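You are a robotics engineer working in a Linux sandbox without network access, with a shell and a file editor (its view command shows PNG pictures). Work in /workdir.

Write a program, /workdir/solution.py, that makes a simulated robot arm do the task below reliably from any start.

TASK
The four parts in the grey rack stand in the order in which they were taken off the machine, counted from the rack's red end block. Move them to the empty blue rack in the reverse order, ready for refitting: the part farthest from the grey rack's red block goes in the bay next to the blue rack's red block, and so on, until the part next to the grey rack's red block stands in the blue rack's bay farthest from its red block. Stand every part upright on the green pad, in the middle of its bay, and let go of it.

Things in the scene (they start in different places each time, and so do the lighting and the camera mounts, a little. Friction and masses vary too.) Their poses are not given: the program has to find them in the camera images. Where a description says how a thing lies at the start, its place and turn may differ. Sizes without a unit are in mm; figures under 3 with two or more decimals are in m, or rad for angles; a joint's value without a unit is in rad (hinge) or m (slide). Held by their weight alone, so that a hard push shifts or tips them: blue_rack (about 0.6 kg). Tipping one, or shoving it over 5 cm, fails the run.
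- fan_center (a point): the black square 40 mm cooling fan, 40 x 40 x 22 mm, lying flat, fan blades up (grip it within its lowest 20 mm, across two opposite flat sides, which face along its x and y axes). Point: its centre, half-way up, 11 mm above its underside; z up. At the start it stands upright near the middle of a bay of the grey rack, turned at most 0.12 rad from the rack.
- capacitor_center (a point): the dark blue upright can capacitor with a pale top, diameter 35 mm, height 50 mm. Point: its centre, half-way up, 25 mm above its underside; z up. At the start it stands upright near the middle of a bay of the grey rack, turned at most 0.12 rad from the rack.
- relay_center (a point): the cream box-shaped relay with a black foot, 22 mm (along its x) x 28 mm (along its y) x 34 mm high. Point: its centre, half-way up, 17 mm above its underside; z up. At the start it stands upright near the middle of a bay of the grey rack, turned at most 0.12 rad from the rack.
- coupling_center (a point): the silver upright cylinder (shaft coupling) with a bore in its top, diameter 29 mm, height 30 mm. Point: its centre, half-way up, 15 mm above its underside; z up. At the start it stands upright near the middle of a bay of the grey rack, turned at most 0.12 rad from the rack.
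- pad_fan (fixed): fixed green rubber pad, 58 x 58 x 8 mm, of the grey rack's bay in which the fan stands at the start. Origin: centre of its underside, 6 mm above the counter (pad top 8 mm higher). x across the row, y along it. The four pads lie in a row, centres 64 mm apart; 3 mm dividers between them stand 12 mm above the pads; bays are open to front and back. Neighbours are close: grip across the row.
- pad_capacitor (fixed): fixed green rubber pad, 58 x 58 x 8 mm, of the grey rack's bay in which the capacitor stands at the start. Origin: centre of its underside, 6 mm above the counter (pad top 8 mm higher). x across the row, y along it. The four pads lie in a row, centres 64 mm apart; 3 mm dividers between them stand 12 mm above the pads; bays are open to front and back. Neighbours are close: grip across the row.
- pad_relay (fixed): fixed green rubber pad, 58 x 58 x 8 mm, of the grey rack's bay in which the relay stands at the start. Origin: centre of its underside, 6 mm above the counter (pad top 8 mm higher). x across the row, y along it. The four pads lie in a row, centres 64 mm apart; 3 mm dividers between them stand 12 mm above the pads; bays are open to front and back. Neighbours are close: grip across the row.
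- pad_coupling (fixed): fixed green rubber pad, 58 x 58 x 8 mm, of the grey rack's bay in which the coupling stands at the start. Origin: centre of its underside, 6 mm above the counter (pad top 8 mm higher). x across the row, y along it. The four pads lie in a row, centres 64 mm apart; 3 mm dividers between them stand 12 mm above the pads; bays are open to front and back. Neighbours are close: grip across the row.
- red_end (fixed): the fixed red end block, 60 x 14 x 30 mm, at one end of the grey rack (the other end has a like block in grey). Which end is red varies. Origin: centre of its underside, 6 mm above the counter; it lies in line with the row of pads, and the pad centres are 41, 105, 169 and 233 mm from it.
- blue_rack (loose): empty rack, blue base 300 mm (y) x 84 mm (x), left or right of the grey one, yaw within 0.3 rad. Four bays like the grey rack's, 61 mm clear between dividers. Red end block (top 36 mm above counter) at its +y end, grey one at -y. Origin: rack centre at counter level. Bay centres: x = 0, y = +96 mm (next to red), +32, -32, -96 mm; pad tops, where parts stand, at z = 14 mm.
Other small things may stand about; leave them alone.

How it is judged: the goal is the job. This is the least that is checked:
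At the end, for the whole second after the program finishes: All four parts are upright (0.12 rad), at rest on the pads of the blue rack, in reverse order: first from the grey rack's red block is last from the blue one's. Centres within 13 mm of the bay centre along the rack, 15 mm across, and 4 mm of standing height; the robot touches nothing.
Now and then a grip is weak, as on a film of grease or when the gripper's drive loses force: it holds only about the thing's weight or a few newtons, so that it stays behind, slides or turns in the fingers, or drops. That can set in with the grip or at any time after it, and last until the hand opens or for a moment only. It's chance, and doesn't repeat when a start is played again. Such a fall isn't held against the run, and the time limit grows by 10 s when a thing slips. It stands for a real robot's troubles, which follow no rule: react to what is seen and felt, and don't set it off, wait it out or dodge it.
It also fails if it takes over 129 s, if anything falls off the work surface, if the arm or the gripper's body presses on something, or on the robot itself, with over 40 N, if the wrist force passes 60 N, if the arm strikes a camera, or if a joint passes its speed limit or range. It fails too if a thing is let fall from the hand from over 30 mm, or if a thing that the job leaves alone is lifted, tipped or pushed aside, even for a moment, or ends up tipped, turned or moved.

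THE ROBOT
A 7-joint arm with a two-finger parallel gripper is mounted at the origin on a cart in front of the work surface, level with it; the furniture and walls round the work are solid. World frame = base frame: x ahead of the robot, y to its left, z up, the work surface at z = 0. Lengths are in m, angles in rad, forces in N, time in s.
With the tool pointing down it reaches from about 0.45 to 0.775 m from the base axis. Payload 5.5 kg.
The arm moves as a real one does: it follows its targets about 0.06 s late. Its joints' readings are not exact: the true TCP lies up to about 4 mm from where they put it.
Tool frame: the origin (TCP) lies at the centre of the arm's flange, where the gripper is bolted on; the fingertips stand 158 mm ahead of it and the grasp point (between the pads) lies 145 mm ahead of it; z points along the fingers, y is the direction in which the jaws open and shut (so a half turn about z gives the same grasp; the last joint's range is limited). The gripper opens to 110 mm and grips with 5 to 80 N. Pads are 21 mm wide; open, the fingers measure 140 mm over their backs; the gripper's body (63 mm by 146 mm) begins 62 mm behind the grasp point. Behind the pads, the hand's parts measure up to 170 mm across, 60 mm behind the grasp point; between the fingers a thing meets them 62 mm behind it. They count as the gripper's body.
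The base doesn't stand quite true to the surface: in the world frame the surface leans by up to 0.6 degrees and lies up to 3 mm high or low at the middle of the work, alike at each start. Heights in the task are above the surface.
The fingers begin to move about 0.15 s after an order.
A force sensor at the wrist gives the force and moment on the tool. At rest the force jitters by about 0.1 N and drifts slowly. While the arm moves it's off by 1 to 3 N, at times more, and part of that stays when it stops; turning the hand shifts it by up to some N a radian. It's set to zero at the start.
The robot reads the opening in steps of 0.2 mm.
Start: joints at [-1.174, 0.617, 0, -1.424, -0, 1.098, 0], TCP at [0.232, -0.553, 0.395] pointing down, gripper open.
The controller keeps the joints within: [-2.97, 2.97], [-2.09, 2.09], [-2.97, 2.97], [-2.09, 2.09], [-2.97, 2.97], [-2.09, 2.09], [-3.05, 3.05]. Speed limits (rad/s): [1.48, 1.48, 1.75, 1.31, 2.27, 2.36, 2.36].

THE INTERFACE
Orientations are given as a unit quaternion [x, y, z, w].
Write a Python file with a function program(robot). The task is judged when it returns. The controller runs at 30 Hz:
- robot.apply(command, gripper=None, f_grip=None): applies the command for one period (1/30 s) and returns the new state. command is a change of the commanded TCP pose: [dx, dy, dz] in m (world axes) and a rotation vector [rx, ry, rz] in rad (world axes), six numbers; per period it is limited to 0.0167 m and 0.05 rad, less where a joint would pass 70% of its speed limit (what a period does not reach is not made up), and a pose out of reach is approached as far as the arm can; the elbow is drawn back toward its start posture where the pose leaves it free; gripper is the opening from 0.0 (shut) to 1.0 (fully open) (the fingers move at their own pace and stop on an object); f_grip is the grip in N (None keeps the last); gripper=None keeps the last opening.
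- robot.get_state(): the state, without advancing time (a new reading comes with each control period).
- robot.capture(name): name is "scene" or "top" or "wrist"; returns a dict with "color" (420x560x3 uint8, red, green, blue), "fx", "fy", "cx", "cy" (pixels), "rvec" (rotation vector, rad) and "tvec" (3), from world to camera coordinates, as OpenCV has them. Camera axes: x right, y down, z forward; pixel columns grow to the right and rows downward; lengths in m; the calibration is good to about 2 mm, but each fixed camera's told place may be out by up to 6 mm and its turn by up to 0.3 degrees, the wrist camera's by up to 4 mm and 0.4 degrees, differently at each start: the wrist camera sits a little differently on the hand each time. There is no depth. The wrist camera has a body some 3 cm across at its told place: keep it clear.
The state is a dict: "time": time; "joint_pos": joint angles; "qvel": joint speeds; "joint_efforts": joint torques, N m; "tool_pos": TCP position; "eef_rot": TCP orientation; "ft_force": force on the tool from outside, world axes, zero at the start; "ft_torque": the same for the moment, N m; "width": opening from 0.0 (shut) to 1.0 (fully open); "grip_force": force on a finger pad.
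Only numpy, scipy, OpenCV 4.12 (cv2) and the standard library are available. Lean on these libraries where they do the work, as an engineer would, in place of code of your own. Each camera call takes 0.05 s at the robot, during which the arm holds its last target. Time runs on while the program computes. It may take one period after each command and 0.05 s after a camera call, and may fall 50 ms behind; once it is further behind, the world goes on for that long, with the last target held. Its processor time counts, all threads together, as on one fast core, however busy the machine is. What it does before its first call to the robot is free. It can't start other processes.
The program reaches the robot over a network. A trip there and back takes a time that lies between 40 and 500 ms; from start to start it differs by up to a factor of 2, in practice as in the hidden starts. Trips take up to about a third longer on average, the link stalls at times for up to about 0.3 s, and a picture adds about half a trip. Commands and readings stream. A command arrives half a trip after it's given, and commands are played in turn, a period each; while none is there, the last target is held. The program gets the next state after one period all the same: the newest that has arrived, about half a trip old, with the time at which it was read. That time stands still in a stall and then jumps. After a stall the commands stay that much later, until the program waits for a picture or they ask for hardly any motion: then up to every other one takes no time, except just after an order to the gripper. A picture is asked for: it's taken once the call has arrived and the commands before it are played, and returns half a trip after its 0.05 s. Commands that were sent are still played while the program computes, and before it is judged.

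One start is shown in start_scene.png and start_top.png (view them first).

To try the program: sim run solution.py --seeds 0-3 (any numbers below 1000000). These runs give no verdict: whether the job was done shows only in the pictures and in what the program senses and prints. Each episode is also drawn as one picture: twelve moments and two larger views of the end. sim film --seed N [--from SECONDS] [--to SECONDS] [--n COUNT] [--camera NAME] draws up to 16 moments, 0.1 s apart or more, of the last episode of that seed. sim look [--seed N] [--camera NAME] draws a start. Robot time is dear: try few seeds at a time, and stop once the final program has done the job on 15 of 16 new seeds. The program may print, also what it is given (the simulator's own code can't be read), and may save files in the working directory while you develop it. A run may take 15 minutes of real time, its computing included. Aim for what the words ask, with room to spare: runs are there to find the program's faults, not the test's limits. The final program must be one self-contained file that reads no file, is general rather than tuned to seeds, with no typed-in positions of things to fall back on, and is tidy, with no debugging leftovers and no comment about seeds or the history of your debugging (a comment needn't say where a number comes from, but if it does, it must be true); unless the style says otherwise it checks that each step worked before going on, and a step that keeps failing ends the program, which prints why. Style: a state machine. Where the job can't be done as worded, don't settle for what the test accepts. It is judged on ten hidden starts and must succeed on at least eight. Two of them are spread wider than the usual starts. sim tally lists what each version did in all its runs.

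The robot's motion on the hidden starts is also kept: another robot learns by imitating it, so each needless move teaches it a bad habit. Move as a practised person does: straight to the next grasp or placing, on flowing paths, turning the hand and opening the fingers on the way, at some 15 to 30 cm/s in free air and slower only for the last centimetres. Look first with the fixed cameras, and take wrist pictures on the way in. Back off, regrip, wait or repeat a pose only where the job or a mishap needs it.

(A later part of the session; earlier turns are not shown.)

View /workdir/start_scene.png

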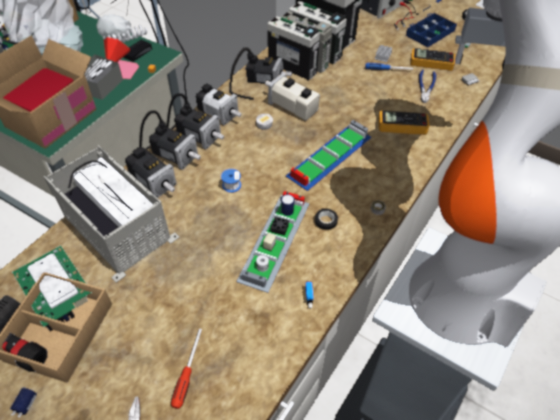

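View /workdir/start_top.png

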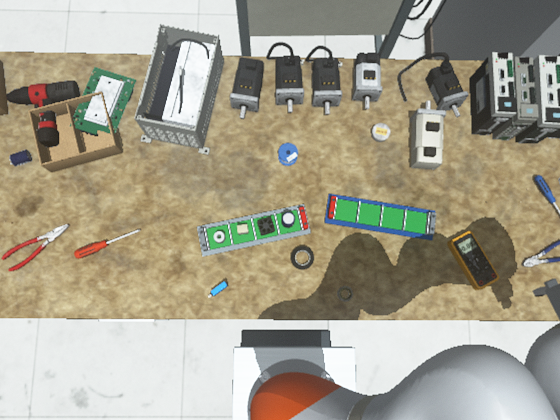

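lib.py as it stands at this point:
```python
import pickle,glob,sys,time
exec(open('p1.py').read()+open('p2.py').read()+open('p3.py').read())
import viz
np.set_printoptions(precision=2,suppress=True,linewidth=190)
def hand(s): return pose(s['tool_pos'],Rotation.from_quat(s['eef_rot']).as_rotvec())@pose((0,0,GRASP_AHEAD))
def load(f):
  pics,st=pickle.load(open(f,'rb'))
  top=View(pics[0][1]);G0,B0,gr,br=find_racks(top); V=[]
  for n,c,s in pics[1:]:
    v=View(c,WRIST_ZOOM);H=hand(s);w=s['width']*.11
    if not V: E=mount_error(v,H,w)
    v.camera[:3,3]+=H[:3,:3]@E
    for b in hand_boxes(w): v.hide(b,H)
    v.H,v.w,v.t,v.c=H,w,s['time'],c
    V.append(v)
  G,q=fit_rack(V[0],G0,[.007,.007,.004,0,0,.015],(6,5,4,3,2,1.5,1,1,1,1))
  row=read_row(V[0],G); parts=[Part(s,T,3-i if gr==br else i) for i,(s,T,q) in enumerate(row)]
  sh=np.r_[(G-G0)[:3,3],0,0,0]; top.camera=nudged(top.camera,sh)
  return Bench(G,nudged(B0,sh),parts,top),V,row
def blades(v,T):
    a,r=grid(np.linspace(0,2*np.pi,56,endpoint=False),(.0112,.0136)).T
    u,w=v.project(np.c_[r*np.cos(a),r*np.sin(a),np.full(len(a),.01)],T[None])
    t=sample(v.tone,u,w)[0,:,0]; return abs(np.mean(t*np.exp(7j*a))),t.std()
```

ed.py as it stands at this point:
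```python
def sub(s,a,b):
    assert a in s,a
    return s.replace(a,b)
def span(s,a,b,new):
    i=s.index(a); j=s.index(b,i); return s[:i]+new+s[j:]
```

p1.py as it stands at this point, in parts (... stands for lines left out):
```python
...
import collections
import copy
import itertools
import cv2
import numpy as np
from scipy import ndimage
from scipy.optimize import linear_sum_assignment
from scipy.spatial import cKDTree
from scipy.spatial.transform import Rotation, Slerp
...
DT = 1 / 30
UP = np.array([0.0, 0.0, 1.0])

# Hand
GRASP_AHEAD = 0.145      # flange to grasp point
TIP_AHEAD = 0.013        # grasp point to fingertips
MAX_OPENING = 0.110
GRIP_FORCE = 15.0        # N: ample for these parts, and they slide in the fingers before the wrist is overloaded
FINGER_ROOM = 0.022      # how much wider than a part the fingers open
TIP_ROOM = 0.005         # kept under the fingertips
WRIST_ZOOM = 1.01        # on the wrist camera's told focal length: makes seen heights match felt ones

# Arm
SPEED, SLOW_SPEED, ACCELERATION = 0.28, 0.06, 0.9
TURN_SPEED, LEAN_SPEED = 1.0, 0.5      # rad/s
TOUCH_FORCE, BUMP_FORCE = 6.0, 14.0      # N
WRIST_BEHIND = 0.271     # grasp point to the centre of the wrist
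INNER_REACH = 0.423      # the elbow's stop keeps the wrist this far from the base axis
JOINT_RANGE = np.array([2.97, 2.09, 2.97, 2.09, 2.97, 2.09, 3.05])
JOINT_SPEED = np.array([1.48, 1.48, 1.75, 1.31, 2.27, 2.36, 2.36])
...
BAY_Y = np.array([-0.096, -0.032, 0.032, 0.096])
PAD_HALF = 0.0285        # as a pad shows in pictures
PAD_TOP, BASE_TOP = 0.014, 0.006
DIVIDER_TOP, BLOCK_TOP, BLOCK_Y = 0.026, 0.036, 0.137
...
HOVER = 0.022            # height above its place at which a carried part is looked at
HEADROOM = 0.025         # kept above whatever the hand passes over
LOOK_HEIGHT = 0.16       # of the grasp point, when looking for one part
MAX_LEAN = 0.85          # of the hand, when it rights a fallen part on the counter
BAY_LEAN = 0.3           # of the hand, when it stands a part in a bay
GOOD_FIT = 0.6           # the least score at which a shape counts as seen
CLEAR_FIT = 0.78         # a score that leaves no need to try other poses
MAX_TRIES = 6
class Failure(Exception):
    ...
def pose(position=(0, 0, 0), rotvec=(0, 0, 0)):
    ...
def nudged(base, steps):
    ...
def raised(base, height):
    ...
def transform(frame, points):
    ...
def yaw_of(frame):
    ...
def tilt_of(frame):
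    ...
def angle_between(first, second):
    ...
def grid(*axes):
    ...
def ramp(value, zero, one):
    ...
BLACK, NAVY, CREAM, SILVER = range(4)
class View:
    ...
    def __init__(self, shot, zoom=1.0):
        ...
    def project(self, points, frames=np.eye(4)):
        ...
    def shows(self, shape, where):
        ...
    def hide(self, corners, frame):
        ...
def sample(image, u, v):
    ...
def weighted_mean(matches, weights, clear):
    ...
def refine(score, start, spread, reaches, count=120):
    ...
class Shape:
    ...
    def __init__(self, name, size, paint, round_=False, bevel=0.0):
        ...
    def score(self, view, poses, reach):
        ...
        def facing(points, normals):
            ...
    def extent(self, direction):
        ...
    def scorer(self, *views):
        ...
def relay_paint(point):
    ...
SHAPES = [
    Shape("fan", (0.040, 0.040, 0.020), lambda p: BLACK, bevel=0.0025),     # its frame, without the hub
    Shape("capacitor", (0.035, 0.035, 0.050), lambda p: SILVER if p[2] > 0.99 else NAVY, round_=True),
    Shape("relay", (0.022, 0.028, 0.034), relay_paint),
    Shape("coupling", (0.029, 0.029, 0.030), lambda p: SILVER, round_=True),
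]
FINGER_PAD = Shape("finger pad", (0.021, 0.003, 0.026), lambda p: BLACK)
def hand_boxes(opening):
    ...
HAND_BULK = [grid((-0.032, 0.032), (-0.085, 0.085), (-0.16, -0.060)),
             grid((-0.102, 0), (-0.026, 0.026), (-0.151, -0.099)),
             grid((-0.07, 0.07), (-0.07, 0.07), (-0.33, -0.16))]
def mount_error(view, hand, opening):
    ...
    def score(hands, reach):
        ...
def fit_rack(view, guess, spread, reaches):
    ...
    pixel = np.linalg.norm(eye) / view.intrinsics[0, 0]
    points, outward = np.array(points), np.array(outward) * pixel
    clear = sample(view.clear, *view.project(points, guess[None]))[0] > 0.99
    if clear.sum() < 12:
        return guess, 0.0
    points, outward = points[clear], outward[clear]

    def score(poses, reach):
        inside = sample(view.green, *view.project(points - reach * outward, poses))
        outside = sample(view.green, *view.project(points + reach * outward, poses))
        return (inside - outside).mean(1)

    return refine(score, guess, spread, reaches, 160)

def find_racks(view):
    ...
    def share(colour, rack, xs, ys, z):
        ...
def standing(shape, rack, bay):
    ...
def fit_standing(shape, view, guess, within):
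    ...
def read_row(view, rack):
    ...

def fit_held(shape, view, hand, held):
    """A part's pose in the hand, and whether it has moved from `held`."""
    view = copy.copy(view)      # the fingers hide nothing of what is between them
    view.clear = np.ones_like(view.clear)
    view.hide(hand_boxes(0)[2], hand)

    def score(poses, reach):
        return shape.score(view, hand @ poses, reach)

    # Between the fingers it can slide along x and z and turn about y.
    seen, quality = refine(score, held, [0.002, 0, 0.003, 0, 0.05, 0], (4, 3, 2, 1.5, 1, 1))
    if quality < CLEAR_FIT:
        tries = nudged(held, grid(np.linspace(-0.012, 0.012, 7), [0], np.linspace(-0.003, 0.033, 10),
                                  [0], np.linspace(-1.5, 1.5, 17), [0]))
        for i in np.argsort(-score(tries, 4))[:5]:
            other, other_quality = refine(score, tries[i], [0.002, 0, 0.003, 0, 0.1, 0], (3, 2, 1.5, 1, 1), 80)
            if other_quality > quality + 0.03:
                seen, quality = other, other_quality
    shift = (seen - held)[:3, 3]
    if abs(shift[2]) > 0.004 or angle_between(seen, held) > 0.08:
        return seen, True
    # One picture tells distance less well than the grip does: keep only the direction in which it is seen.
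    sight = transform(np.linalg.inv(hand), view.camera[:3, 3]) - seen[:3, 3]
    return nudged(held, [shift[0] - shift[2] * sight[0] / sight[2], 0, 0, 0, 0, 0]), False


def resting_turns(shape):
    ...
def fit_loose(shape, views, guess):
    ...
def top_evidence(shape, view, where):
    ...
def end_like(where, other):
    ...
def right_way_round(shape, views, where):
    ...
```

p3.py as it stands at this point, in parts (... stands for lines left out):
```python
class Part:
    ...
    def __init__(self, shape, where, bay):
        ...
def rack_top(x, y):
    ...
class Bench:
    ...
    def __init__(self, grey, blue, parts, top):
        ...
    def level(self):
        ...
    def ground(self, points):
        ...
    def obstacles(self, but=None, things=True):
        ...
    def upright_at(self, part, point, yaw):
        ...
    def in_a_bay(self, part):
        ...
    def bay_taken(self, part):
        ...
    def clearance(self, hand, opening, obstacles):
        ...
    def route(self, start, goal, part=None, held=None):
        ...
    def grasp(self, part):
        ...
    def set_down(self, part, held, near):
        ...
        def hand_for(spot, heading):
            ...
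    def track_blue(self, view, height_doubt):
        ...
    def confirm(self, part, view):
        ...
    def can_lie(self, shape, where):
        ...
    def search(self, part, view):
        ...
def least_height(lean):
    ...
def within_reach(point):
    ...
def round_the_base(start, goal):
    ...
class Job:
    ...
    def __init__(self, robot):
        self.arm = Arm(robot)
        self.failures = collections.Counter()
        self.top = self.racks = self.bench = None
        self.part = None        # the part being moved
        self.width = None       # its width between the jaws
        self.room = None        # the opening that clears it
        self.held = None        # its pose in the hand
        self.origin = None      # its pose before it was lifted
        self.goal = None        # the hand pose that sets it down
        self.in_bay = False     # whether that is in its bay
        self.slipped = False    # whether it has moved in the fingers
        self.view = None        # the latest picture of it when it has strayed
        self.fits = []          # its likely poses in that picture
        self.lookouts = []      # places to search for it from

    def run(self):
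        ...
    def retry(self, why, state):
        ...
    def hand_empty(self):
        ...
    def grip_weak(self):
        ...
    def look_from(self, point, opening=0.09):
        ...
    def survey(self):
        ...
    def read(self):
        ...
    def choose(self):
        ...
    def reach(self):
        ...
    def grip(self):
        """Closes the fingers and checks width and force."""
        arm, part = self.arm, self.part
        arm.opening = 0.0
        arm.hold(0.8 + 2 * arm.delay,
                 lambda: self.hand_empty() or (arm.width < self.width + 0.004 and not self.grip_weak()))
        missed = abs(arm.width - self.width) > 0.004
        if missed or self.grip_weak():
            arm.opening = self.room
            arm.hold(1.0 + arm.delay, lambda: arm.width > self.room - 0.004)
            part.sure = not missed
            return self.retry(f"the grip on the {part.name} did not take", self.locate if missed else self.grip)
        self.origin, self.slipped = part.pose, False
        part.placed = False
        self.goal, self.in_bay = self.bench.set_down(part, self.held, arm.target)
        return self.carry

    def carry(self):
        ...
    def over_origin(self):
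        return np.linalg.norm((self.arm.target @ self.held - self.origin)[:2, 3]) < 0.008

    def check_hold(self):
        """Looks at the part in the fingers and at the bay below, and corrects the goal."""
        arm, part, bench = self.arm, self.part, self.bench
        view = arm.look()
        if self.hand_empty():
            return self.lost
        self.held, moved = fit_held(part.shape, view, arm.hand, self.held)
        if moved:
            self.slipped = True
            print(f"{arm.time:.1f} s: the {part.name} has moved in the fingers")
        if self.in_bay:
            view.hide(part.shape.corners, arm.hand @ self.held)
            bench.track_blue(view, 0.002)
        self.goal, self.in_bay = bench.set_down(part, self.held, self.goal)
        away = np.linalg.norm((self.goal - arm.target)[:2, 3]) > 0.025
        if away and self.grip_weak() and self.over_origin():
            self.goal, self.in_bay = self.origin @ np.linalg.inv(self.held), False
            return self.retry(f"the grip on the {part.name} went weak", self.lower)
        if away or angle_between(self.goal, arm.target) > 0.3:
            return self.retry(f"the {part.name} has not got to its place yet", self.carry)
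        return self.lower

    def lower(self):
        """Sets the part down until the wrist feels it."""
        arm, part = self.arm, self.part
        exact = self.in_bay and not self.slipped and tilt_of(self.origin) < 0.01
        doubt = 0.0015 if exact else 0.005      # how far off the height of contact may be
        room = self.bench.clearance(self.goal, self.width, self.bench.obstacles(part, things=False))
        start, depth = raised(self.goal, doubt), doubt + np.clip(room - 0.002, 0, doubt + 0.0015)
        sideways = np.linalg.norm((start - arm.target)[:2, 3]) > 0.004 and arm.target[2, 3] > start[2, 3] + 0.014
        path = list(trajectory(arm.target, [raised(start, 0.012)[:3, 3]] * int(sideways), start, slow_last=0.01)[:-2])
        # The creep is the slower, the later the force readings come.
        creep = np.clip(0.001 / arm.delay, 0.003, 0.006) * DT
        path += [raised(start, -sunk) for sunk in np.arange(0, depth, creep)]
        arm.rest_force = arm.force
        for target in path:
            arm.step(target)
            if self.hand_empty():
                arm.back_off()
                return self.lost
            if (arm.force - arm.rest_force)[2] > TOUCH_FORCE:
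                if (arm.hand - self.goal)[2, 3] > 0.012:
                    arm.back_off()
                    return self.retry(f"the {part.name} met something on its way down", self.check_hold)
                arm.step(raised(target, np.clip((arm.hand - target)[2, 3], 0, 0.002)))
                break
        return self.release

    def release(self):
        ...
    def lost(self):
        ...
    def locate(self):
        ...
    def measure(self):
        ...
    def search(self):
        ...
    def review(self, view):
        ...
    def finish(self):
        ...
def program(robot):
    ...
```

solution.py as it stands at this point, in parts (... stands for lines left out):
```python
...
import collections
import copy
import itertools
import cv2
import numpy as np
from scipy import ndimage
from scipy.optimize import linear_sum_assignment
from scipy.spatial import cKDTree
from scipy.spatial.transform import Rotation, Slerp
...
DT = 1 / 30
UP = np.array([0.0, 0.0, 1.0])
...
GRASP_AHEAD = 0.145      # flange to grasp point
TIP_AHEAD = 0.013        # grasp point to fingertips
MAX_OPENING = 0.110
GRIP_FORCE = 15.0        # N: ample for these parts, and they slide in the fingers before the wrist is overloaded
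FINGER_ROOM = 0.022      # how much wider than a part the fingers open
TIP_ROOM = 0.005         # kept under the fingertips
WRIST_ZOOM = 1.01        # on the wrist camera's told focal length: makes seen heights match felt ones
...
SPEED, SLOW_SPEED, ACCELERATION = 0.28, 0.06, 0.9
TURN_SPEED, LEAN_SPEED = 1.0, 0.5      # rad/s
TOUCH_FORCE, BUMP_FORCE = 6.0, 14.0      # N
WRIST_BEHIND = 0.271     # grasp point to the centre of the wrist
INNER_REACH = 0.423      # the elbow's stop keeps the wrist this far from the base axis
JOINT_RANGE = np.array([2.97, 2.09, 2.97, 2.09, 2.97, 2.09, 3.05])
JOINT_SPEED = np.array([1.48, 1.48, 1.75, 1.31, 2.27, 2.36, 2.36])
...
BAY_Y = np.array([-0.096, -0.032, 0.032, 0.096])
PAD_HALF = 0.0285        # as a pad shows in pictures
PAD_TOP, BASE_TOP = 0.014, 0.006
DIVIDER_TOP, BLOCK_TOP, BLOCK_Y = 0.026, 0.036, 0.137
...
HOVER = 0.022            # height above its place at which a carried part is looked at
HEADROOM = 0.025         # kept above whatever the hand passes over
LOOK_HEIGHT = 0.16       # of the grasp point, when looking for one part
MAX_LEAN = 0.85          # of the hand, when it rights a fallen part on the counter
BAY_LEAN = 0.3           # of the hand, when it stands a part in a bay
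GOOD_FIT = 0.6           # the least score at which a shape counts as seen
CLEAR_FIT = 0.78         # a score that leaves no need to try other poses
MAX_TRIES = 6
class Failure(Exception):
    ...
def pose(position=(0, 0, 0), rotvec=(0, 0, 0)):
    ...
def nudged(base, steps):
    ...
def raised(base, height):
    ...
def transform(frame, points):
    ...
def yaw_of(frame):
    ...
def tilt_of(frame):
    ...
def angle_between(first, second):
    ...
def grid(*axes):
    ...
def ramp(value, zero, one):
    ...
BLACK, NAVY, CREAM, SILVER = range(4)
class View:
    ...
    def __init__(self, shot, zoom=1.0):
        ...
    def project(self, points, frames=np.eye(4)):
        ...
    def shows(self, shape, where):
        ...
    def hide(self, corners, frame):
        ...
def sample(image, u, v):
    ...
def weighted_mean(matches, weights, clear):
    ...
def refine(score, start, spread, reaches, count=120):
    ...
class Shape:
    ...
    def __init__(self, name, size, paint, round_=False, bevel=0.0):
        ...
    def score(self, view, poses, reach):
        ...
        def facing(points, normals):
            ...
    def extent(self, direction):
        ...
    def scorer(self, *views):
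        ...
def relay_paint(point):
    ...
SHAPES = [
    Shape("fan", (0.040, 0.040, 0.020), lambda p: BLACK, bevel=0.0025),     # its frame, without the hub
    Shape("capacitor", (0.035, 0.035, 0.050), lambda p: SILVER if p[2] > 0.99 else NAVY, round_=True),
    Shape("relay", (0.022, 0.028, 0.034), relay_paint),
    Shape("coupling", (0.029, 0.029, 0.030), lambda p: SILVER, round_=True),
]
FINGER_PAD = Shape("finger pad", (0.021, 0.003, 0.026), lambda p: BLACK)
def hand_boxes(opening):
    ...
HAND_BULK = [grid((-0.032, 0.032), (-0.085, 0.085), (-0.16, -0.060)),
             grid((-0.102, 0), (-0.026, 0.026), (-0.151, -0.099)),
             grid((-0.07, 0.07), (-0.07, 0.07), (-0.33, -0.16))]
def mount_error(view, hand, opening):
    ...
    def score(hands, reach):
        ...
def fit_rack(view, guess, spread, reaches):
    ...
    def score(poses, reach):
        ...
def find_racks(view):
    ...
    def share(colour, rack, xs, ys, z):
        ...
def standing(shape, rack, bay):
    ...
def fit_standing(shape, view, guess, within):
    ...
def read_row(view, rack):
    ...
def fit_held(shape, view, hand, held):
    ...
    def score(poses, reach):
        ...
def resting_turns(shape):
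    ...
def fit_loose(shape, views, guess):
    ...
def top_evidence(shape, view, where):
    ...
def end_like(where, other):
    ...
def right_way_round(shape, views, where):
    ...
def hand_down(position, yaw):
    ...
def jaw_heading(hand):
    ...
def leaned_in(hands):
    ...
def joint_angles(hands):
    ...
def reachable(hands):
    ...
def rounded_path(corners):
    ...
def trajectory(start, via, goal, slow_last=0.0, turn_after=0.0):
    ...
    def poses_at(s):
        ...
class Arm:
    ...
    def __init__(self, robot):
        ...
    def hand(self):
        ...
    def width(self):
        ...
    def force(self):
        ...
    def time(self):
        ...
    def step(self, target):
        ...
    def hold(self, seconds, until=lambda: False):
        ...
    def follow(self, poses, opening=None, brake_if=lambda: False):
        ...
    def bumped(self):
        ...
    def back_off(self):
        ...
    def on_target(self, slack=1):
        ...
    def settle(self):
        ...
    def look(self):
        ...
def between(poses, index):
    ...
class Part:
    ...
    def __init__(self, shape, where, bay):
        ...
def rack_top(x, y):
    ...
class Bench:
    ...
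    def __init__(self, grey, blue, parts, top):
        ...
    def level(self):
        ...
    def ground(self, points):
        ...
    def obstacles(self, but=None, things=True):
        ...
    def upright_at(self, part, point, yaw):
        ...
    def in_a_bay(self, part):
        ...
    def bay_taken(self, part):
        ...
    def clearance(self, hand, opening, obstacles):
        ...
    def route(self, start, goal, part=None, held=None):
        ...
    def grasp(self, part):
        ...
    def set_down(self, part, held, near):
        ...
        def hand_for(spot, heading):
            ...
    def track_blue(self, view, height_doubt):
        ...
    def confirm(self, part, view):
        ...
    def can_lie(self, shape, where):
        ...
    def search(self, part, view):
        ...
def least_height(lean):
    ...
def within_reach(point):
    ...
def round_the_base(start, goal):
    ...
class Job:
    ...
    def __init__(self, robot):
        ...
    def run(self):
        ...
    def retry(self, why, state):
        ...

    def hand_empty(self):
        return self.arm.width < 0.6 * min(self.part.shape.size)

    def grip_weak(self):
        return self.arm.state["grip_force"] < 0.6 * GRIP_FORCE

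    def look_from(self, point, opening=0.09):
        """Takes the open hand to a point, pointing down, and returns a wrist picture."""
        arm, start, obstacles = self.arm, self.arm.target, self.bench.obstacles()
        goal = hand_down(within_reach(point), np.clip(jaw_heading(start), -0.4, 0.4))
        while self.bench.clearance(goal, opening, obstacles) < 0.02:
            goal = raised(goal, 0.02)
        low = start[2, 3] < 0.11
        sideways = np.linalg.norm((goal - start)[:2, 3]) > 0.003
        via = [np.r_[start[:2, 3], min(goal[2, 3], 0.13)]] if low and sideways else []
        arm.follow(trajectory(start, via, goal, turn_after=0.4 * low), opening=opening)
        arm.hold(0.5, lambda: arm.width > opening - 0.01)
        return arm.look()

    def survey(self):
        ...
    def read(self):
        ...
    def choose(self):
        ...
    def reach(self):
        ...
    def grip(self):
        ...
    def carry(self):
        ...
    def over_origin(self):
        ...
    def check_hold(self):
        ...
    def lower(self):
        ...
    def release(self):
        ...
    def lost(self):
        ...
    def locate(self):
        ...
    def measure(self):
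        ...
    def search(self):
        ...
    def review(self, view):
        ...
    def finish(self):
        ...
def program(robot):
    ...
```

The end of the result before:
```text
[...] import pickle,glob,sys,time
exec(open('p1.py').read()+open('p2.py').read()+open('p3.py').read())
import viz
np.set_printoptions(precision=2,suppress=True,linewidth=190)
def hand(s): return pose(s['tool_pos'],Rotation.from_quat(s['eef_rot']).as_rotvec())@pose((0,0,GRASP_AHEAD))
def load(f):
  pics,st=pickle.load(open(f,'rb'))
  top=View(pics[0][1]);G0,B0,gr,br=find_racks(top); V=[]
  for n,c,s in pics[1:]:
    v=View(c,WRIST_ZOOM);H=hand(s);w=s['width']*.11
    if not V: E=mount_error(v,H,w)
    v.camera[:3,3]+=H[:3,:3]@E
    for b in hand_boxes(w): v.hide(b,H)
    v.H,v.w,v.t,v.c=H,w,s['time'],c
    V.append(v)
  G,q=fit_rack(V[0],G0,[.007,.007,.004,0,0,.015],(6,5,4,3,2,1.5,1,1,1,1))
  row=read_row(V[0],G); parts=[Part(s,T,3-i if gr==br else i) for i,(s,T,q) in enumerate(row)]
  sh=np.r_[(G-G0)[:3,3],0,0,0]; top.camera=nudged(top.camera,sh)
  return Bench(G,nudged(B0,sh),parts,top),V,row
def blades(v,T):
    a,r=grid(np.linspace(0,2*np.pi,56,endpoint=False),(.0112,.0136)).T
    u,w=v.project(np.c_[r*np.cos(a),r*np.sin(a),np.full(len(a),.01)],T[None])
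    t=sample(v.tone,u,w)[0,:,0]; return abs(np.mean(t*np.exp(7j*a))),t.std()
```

```bash
cd /workdir && cat viz.py; cat > t1.py <<'E'
from lib import *
b,V,row=load('d/r_218951090.pkl')
print([(i+1,round(v.t,1)) for i,v in enumerate(V)])
E
python t1.py; ls -t d | wc -l
```

```text
import cv2,numpy as np
def draw(im,view,pts,T,col,k=2):
    u,v=view.project(pts,T)
    for a,b in zip(u,v):
        if abs(a)<5000 and abs(b)<5000: cv2.circle(im,(int((a+.5)*k),int((b+.5)*k)),1,col,-1)
def big(c,k=2): return cv2.resize(c['color'][...,::-1],None,fx=k,fy=k,interpolation=cv2.INTER_LINEAR)
def shape(im,view,s,T,col=(0,0,255),k=2):
    eye=(np.linalg.inv(T)@view.camera[:,3])[:3]
    vis=np.any([((eye-s.edge)*n).sum(1)>0 for n in s.edge_faces],0); both=np.all([((eye-s.edge)*n).sum(1)>0 for n in s.edge_faces],0)
    draw(im,view,s.edge[vis&~(both&~s.sharp)],T,col,k)
[(1, 3.7), (2, 7.8), (3, 9.6), (4, 21.7), (5, 23.3), (6, 29.9), (7, 34.0), (8, 37.1), (9, 43.7), (10, 45.4), (11, 50.7), (12, 52.3), (13, 53.4)]
11
```

```bash
cd /workdir && cat > t1.py <<'E'
from lib import *
b,V,row=load('d/r_218951090.pkl')
p=[p for p in b.parts if p.name=='coupling'][0]
g,w,r=b.grasp(p); held=np.linalg.inv(g)@p.pose; held[1,3]=0
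ims=[]
for v in (V[5],V[6],V[8]):
    s,m=fit_held(p.shape,v,v.H,held)
    vv=copy.copy(v); vv.clear=np.ones_like(v.clear); vv.hide(hand_boxes(0)[2],v.H)
    a,q=refine(lambda P,r:p.shape.score(vv,v.H@P,r),held,[0.002,0,0.003,0,0.05,0],(4,3,2,1.5,1,1))
    print(v.t,m,(s-held)[:3,3]*1000,angle_between(s,held),p.shape.score(vv,(v.H@s)[None],1),'near',q,(a-held)[:3,3]*1000)
    im=viz.big(v.c); viz.shape(im,v,p.shape,v.H@s); viz.shape(im,v,p.shape,v.H@a,(0,255,255)); ims.append(im[200:840,260:860])
cv2.imwrite('m.png',np.hstack(ims))
E
python t1.py
```

View /workdir/m.png

```text
29.9417 True [3.2  0.   8.01] 0.9527363418730824 [0.77] near 0.7176255054174774 [-2.89  0.   11.08]
33.9917 True [-2.93  0.    1.35] 1.3951963623337666 [0.6] near 0.5622264292827077 [1.48 0.   8.76]
43.7417 False [0.28 0.   0.  ] 0.0 [0.84] near 0.8690976186546753 [-0.7   0.   -1.66]
```

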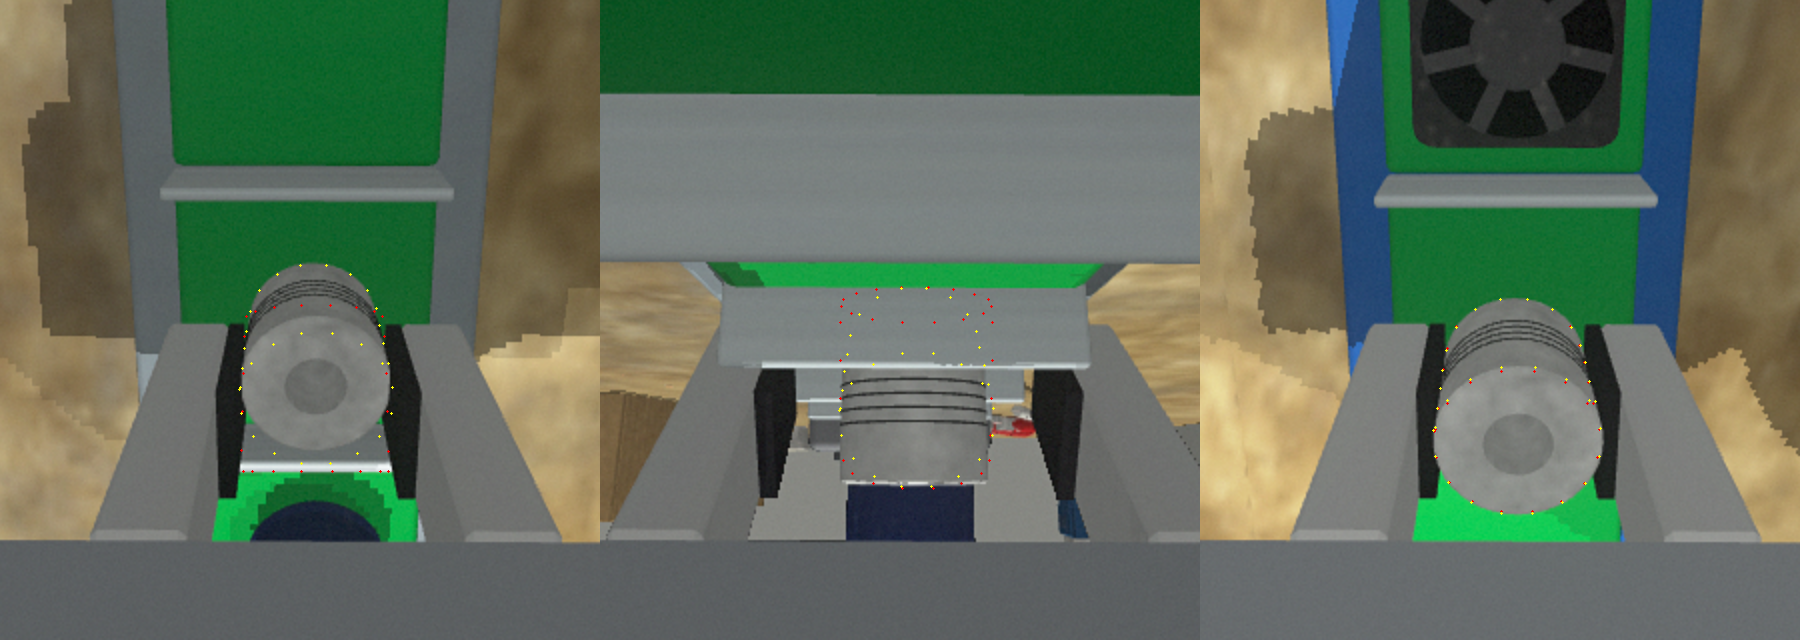

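```bash
cd /workdir && cat > t1.py <<'E'
from lib import *
b,V,row=load('d/r_218951090.pkl')
p=[p for p in b.parts if p.name=='coupling'][0]
g,w,r=b.grasp(p); held=np.linalg.inv(g)@p.pose; held[1,3]=0
v=V[5]
vv=copy.copy(v); vv.clear=np.ones_like(v.clear); vv.hide(hand_boxes(0)[2],v.H)
sc=lambda P,r:p.shape.score(vv,v.H@P,r)
zs=np.linspace(-.003,.033,13)
for r in(4,2,1):print(sc(nudged(held,grid([0],[0],zs,[0],[0],[0])),r))
for z in (.012,.015,.018):
  a,q=refine(sc,nudged(held,[0,0,z,0,0,0]),[0.002,0,0.003,0,0.05,0],(3,2,1.5,1,1),80); print(q,(a-held)[:3,3]*1000,angle_between(a,held))
print(v.H[2,3]-g[2,3])
E
python t1.py; ls -t d; cat drop.py
```

```text
[0.6  0.58 0.71 0.66 0.75 0.79 0.8  0.81 0.85 0.77 0.72 0.65 0.6 ]
[0.5  0.52 0.65 0.59 0.64 0.75 0.7  0.76 0.8  0.69 0.59 0.57 0.55]
[0.44 0.44 0.55 0.53 0.57 0.69 0.62 0.65 0.7  0.57 0.53 0.52 0.49]
0.8027490131947421 [-2.24  0.   15.82] 0.043527899369718515
0.8031421395272005 [-2.07  0.   16.23] 0.033393390572861795
0.8039980951147032 [-1.84  0.   16.55] 0.026886723034150337
0.017886492718066613
r_218951090.pkl
r_218914741.pkl
r_218914183.pkl
r_218371773.pkl
r_218249669.pkl
r_218140695.pkl
r_218136039.pkl
q_1799215107346.pkl
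q_1799215106684.pkl
q_1799215103665.pkl
p_1799214955951.pkl

import random as _r
_carry=Job.carry; _step=Arm.step; _dropped=set(); DROP={'n':None}
def carry(self):
    if self.part.name not in _dropped and self.part.name in DROP_PARTS:
        _dropped.add(self.part.name); DROP['n']=-_r.Random(int(abs(self.part.pose[0,3])*1e7)).randint(10,30); DROP['w']=self.width+.012
    return _carry(self)
Job.carry=carry
def step(self,t):
    if DROP['n'] is not None:
        DROP['n']+=1
        if DROP['n']==0: self.opening=DROP['w']
        if DROP['n']==4: self.opening=0; DROP['n']=None
    _step(self,t)
Arm.step=step
DROP_PARTS=('fan','capacitor','relay','coupling')
```

```bash
cd /workdir && cat > e1.py <<'E'
from ed import *
s=open('p1.py').read()
s=sub(s,"TIP_ROOM = 0.005         # kept under the fingertips\n","TIP_ROOM = 0.007         # kept under the fingertips in a grasp\nTIP_DOUBT = 0.005        # and kept when feeling for contact: racks are seen up to 3 mm too low\n")
s=span(s,"    def score(poses, reach):\n        return shape.score(view, hand @ poses, reach)","    shift = (seen - held)",
'''    def score(poses, reach):        # a turn takes more evidence than a slide
        turn = np.arccos(np.clip(poses[:, :3, 2] @ held[:3, 2], -1, 1))
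        return shape.score(view, hand @ poses, reach) - 0.05 * turn

    # Between the fingers it can slide along x and z and turn about y.
    seen, quality = refine(score, held, [0.002, 0, 0.003, 0, 0.05, 0], (4, 3, 2, 1.5, 1, 1))
    if quality < CLEAR_FIT:
        for turns, count in (([0], 2), (np.linspace(-1.5, 1.5, 16), 4)):
            slides = np.linspace(-0.012, 0.012, 7), [0], np.linspace(-0.003, 0.033, 10)
            tries = nudged(held, grid(*slides, [0], turns, [0]))
            for start in tries[np.argsort(-score(tries, 3))[:count]]:
                other, other_quality = refine(score, start, [0.002, 0, 0.003, 0, 0.1, 0], (3, 2, 1.5, 1, 1), 80)
                if other_quality > quality + 0.02:
                    seen, quality = other, other_quality
''')
open('p1.py','w').write(s)
s=open('p3.py').read()
s=sub(s,"        self.origin = None      # its pose before it was lifted\n","        self.origin = None      # its pose before it was lifted\n        self.grasp = None       # the hand's pose then\n")
s=sub(s,"self.origin, self.slipped = part.pose, False","self.origin, self.grasp, self.slipped = part.pose, arm.target, False")
s=sub(s,"np.linalg.norm((self.arm.target @ self.held - self.origin)[:2, 3]) < 0.008","np.linalg.norm((self.arm.target - self.grasp)[:2, 3]) < 0.008")
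s=span(s,"        if self.in_bay:\n            view.hide(part.shape.corners, arm.hand @ self.held)","            return self.retry(f\"the {part.name} has not got",
'''        if self.grip_weak() and self.over_origin() and np.linalg.norm((self.goal - self.grasp)[:2, 3]) > 0.025:
            sag = (self.origin - self.grasp @ self.held)[2, 3]
            self.goal = raised(self.grasp, np.clip(sag, 0, max(0, (arm.target - self.grasp)[2, 3])))
            self.in_bay = False
            return self.retry(f"the grip on the {part.name} went weak", self.lower)
        if self.in_bay:
            view.hide(part.shape.corners, arm.hand @ self.held)
            bench.track_blue(view, 0.002)
        self.goal, self.in_bay = bench.set_down(part, self.held, self.goal)
        if np.linalg.norm((self.goal - arm.target)[:2, 3]) > 0.025 or angle_between(self.goal, arm.target) > 0.3:
''')
s=sub(s,"        start, depth = raised(self.goal, doubt), doubt + np.clip(room - 0.002, 0, doubt + 0.0015)\n",
'''        above = np.clip((arm.target - self.goal)[2, 3], 0, doubt)
        # A part slides up in a weak grip without being felt, so then the hand goes no lower than planned.
        below = 0 if self.grip_weak() else np.clip(room - TIP_DOUBT, 0, doubt + 0.0015)
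        start = raised(self.goal, above)
''')
s=sub(s,"np.arange(0, depth, creep)","np.arange(0, above + below + creep / 2, creep)")
open('p3.py','w').write(s)
E
python e1.py && grep -n "over_origin\|self.grasp\|def grasp" p3.py; sed -n '/def carry/,/def release/p' p3.py
```

```text
102:    def grasp(self, part):
291:        self.grasp = None       # the hand's pose then
397:        self.origin, self.grasp, self.slipped = part.pose, arm.target, False
407:        arm.follow(path, brake_if=lambda: self.hand_empty() or (self.grip_weak() and self.over_origin()))
410:    def over_origin(self):
411:        return np.linalg.norm((self.arm.target - self.grasp)[:2, 3]) < 0.008
423:        if self.grip_weak() and self.over_origin() and np.linalg.norm((self.goal - self.grasp)[:2, 3]) > 0.025:
424:            sag = (self.origin - self.grasp @ self.held)[2, 3]
425:            self.goal = raised(self.grasp, np.clip(sag, 0, max(0, (arm.target - self.grasp)[2, 3])))
    def carry(self):
        """Takes the part to just above its place, feeling for its loss on the way."""
        arm = self.arm
        hover = raised(self.goal, HOVER)
        path = trajectory(arm.target, self.bench.route(arm.target, hover, self.part, self.held), hover)
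        arm.follow(path, brake_if=lambda: self.hand_empty() or (self.grip_weak() and self.over_origin()))
        return self.lost if self.hand_empty() else self.check_hold

    def over_origin(self):
        return np.linalg.norm((self.arm.target - self.grasp)[:2, 3]) < 0.008

    def check_hold(self):
        """Looks at the part in the fingers and at the bay below, and corrects the goal."""
        arm, part, bench = self.arm, self.part, self.bench
        view = arm.look()
        if self.hand_empty():
            return self.lost
        self.held, moved = fit_held(part.shape, view, arm.hand, self.held)
        if moved:
            self.slipped = True
            print(f"{arm.time:.1f} s: the {part.name} has moved in the fingers")
        if self.grip_weak() and self.over_origin() and np.linalg.norm((self.goal - self.grasp)[:2, 3]) > 0.025:
            sag = (self.origin - self.grasp @ self.held)[2, 3]
            self.goal = raised(self.grasp, np.clip(sag, 0, max(0, (arm.target - self.grasp)[2, 3])))
            self.in_bay = False
            return self.retry(f"the grip on the {part.name} went weak", self.lower)
        if self.in_bay:
            view.hide(part.shape.corners, arm.hand @ self.held)
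            bench.track_blue(view, 0.002)
        self.goal, self.in_bay = bench.set_down(part, self.held, self.goal)
        if np.linalg.norm((self.goal - arm.target)[:2, 3]) > 0.025 or angle_between(self.goal, arm.target) > 0.3:
            return self.retry(f"the {part.name} has not got to its place yet", self.carry)
        return self.lower

    def lower(self):
        """Sets the part down until the wrist feels it."""
        arm, part = self.arm, self.part
        exact = self.in_bay and not self.slipped and tilt_of(self.origin) < 0.01
        doubt = 0.0015 if exact else 0.005      # how far off the height of contact may be
        room = self.bench.clearance(self.goal, self.width, self.bench.obstacles(part, things=False))
        above = np.clip((arm.target - self.goal)[2, 3], 0, doubt)
        # A part slides up in a weak grip without being felt, so then the hand goes no lower than planned.
        below = 0 if self.grip_weak() else np.clip(room - TIP_DOUBT, 0, doubt + 0.0015)
        start = raised(self.goal, above)
        sideways = np.linalg.norm((start - arm.target)[:2, 3]) > 0.004 and arm.target[2, 3] > start[2, 3] + 0.014
        path = list(trajectory(arm.target, [raised(start, 0.012)[:3, 3]] * int(sideways), start, slow_last=0.01)[:-2])
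        # The creep is the slower, the later the force readings come.
        creep = np.clip(0.001 / arm.delay, 0.003, 0.006) * DT
        path += [raised(start, -sunk) for sunk in np.arange(0, above + below + creep / 2, creep)]
        arm.rest_force = arm.force
        for target in path:
            arm.step(target)
            if self.hand_empty():
                arm.back_off()
                return self.lost
            if (arm.force - arm.rest_force)[2] > TOUCH_FORCE:
                if (arm.hand - self.goal)[2, 3] > 0.012:
                    arm.back_off()
                    return self.retry(f"the {part.name} met something on its way down", self.check_hold)
                arm.step(raised(target, np.clip((arm.hand - target)[2, 3], 0, 0.002)))
                break
        return self.release

    def release(self):
```

```bash
cd /workdir && cat > e2.py <<'E'
from ed import *
s=open('p3.py').read()
s=s.replace("self.grasp = None       #","self.pickup = None      #").replace("self.grasp","self.pickup")
s=sub(s," and self.over_origin() and np.linalg.norm((self.goal - self.pickup)[:2, 3]) > 0.025:"," and self.over_origin() and not self.over_goal():")
s=sub(s,'''        if np.linalg.norm((self.goal - arm.target)[:2, 3]) > 0.025 or angle_between(self.goal, arm.target) > 0.3:
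            return self.retry(f"the {part.name} has not got to its place yet", self.carry)
        return self.lower
''','''        return self.lower if self.over_goal() else self.retry(f"the {part.name} is not over its place yet", self.carry)
''')
s=sub(s,'''    def over_origin(self):
        return np.linalg.norm((self.arm.target - self.pickup)[:2, 3]) < 0.008

''','')
s=sub(s,'''    def look_from(self''','''    def over_origin(self):
        return np.linalg.norm((self.arm.target - self.pickup)[:2, 3]) < 0.008

    def over_goal(self):
        hand = self.arm.target
        return np.linalg.norm((hand - self.goal)[:2, 3]) < 0.025 and angle_between(hand, self.goal) < 0.3

    def look_from(self''')
open('p3.py','w').write(s)
E
python e2.py; cat p1.py p2.py p3.py > solution.py; awk 'length>120' solution.py
cat > t1.py <<'E'
from lib import *
b,V,row=load('d/r_218951090.pkl')
p=[p for p in b.parts if p.name=='coupling'][0]
g,w,r=b.grasp(p); held=np.linalg.inv(g)@p.pose; held[1,3]=0
for v in (V[5],V[8]):
    t=time.process_time(); s,m=fit_held(p.shape,v,v.H,held); print(m,(s-held)[:3,3]*1000,angle_between(s,held),time.process_time()-t)
print(len(trajectory(g,[],g,slow_last=.01)), np.isfinite(trajectory(g,[],g,slow_last=.01)).all())
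for q in b.parts: print(q.name,(b.grasp(q)[0]-standing(q.shape,b.grey,0))[2,3]+q.shape.size[2]/2)
E
python t1.py
cat > weak.py <<'E'

import random as _r
_carry=Job.carry; _step=Arm.step; _done=set(); W={'n':None}
def carry(self):
    if self.part.name not in _done:
        _done.add(self.part.name); W['n']=-_r.Random(int(abs(self.part.pose[0,3])*1e7)).randint(1,4)
    return _carry(self)
Job.carry=carry
class _Weak:
    def __init__(s,r): s.r=r
    def __getattr__(s,k): return getattr(s.r,k)
    def apply(s,c,gripper=None,f_grip=None):
        if W['n'] is not None:
            W['n']+=1
            if gripper>0: W['n']=None
            elif W['n']>=0: f_grip=5.0
        return s.r.apply(c,gripper=gripper,f_grip=f_grip)
_p2=program
def program(robot): _p2(_Weak(robot))
E
cat p1.py p2.py p3.py wrap.py weak.py > devweak.py; sim run devweak.py --seeds 14,208 | cut -c1-1800
```

```text
True [-2.98  0.   12.33] 0.07151062186749806 0.15179104700000012
False [1.46 0.   0.  ] 0.0 0.024723346000000035
5 True
relay 0.02
fan 0.02000000041723251
coupling 0.02
capacitor 0.028000000000000004
seed 14: ran (42.35 s, 0.57 s of it while the program computed)
  peaks (forces smoothed over 0.04 s; joint_speed as a share of its limit): {'wrist_N': 31.04, 'joint_speed': 0.44}
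  printed:
    from the grey rack's red block: relay, capacitor, fan, coupling
    4.7 s: the grip on the relay went weak
    9.9 s: the relay stands in its bay
    12.6 s: the grip on the capacitor went weak
    18.5 s: the capacitor stands in its bay
    22.1 s: the grip on the fan went weak
    27.3 s: the fan has moved in the fingers
    29.5 s: the fan stands in its bay
    33.3 s: the grip on the coupling went weak
    39.8 s: the coupling stands in its bay
    40.9 s: done
    survey@0.0 read@0.0 choose@2.2 reach@2.2 grip@3.9 carry@4.2 check_hold@4.6 lower@4.7 release@6.0 [dz 0.7 F -1] choose@6.4 [relay [ 453. -123.   25.] tilt 0.00 axis [0. 0. 1.]] reach@6.4 grip@6.6 carry@7.0 check_hold@8.3 lower@8.5 release@9.5 [dz -0.3 F 28] choose@9.9 reach@9.9 grip@11.8 carry@12.2 check_hold@12.4 lower@12.6 release@13.7 [dz 0.7 F -0] choose@14.1 [capacitor [ 467. -190.   33.] tilt 0.00 axis [0. 0. 1.]] reach@14.1 grip@14.3 carry@14.6 check_hold@16.5 lower@16.9 release@18.0 [dz -0.6 F 25] choose@18.5 reach@18.5 grip@20.8 carry@21.3 check_hold@21.8 lower@22.1 release@23.6 [dz 0.7 F -1] choose@24.1 [fan [ 476. -250.   18.] tilt 0.00 axis [0. 0. 1.]] reach@24.1 grip@24.3 carry@24.6 check_hold@27.0 lower@27.3 release@28.8 [dz -0.8 F 12] choose@29.5 reach@29.5 grip@32.2 carry@32.6 check_hold@33.0 lower@33.3 release@34.5 [dz 1.1 F -0] choose@35.0 [coupling [ 493. -312.   23.] tilt 0.00 axis [0. 0. 1.]] reach@35.0 grip@35.2 carry@35.5 check_hold@38.4 lower@38.6 release@39.3 [dz 0.8 F 20] choose@39.8 finish@39.8 delay 0.11
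    [('relay', [-0.1, 1.4, 0.0]), ('capacitor', [0.0, 0.1, 0.0]), ('fan', [0.3, -0.8, 0.0]), ('coupling', [0.1, 0.0, 0.0])]
    d/r_219200361.pkl
seed 208: ran (44.95 s, 0.39 s of it while the program computed)
  peaks (forces smoothed over 0.04 s; joint_speed as a share of its limit): {'wrist_N': 27.66, 'joint_speed': 0.41}
  printed:
    from the grey rack's red block: relay, fan, coupling, capacitor
    6.0 s: the grip on the relay went weak
    12.3 s: the relay stands in its bay
    15.8 s: the grip on the fan went weak
    22.1 s: the fan stands in its bay
    25.7 s: the grip on the coupling went weak
    32.0 s: the coupling stands in its bay
    35.7 s: the grip on the capacitor went weak
    42.4 s: the capacitor stands in its bay
    43.5 s: done
    survey@0.0 read@0.0 choose@3.6 reach@3.6 grip@5.1 carry@5.5 check_hold@5.8 lower@6.0 release@7.2 [dz 1.4 F -0] choose@7.7 [relay [526.  63.  28.] tilt 0.00 axis [0. 0. 1.]] reach@7.7 grip@7.9 carry@8.3 check_hold@10.3 lower@10.5 release@11.6 [dz 0.2 F -0] choose@12.3 reach@12.3 grip@14.8 carry@15.2 check_hold@15.5 lower@15.8 release@17.0 [dz 2.1 F 0] choose@17.7 [fan [523. 123.  21.] tilt 0.00 axis [0. 0. 1.]] reach@17.7 grip@18.0 carry@18.4 check_hold@20.4 lower@20.6 release@21.6 [dz -0.5 F 12] choose@22.1 reach@22.1 grip@24.7 carry@25.1 check_hold@25.4 lower@25.7 release@26.9 [dz 1.0 F -1] choose@27.4 [coupling [518. 191.  26.] tilt 0.00 axis [0. 0. 1.]] reach@27.4 grip@27.6 carry@28.0 check_hold@30.0 lower@30.5 release@31.6 [dz -0.4 F 19] choose@32.0 reach@32.0 grip@34.6 carry@35.0 check_hold@35.4 lower@35.7 release@36.9 [dz 1.7 F -1] choose@37.5 [capacitor [516. 256.  36.] tilt 0.00 axis [0. 0. 1.]] reach@37.5 grip@37.7 carry@38.1 check_hold@40.1 lower@40.5 release@41.7 [dz -0.7 F 12] choose@42.4 finish@42.4 delay 0.16
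    [('relay', [0.1, 0.3, 0.0]), ('fan', [0.1, -0.3, -0.0]), ('coupling', [0.2, -1.1, -0.0]), ('capacitor', [0.1, -1.5, 0.0])]
    d/r_219202636.pkl
seed 14 drawn, picture: /workdir/pics/film_88_14.png
seed 208 drawn, picture: /workdir/pics/film_88_208.png
2 run
```

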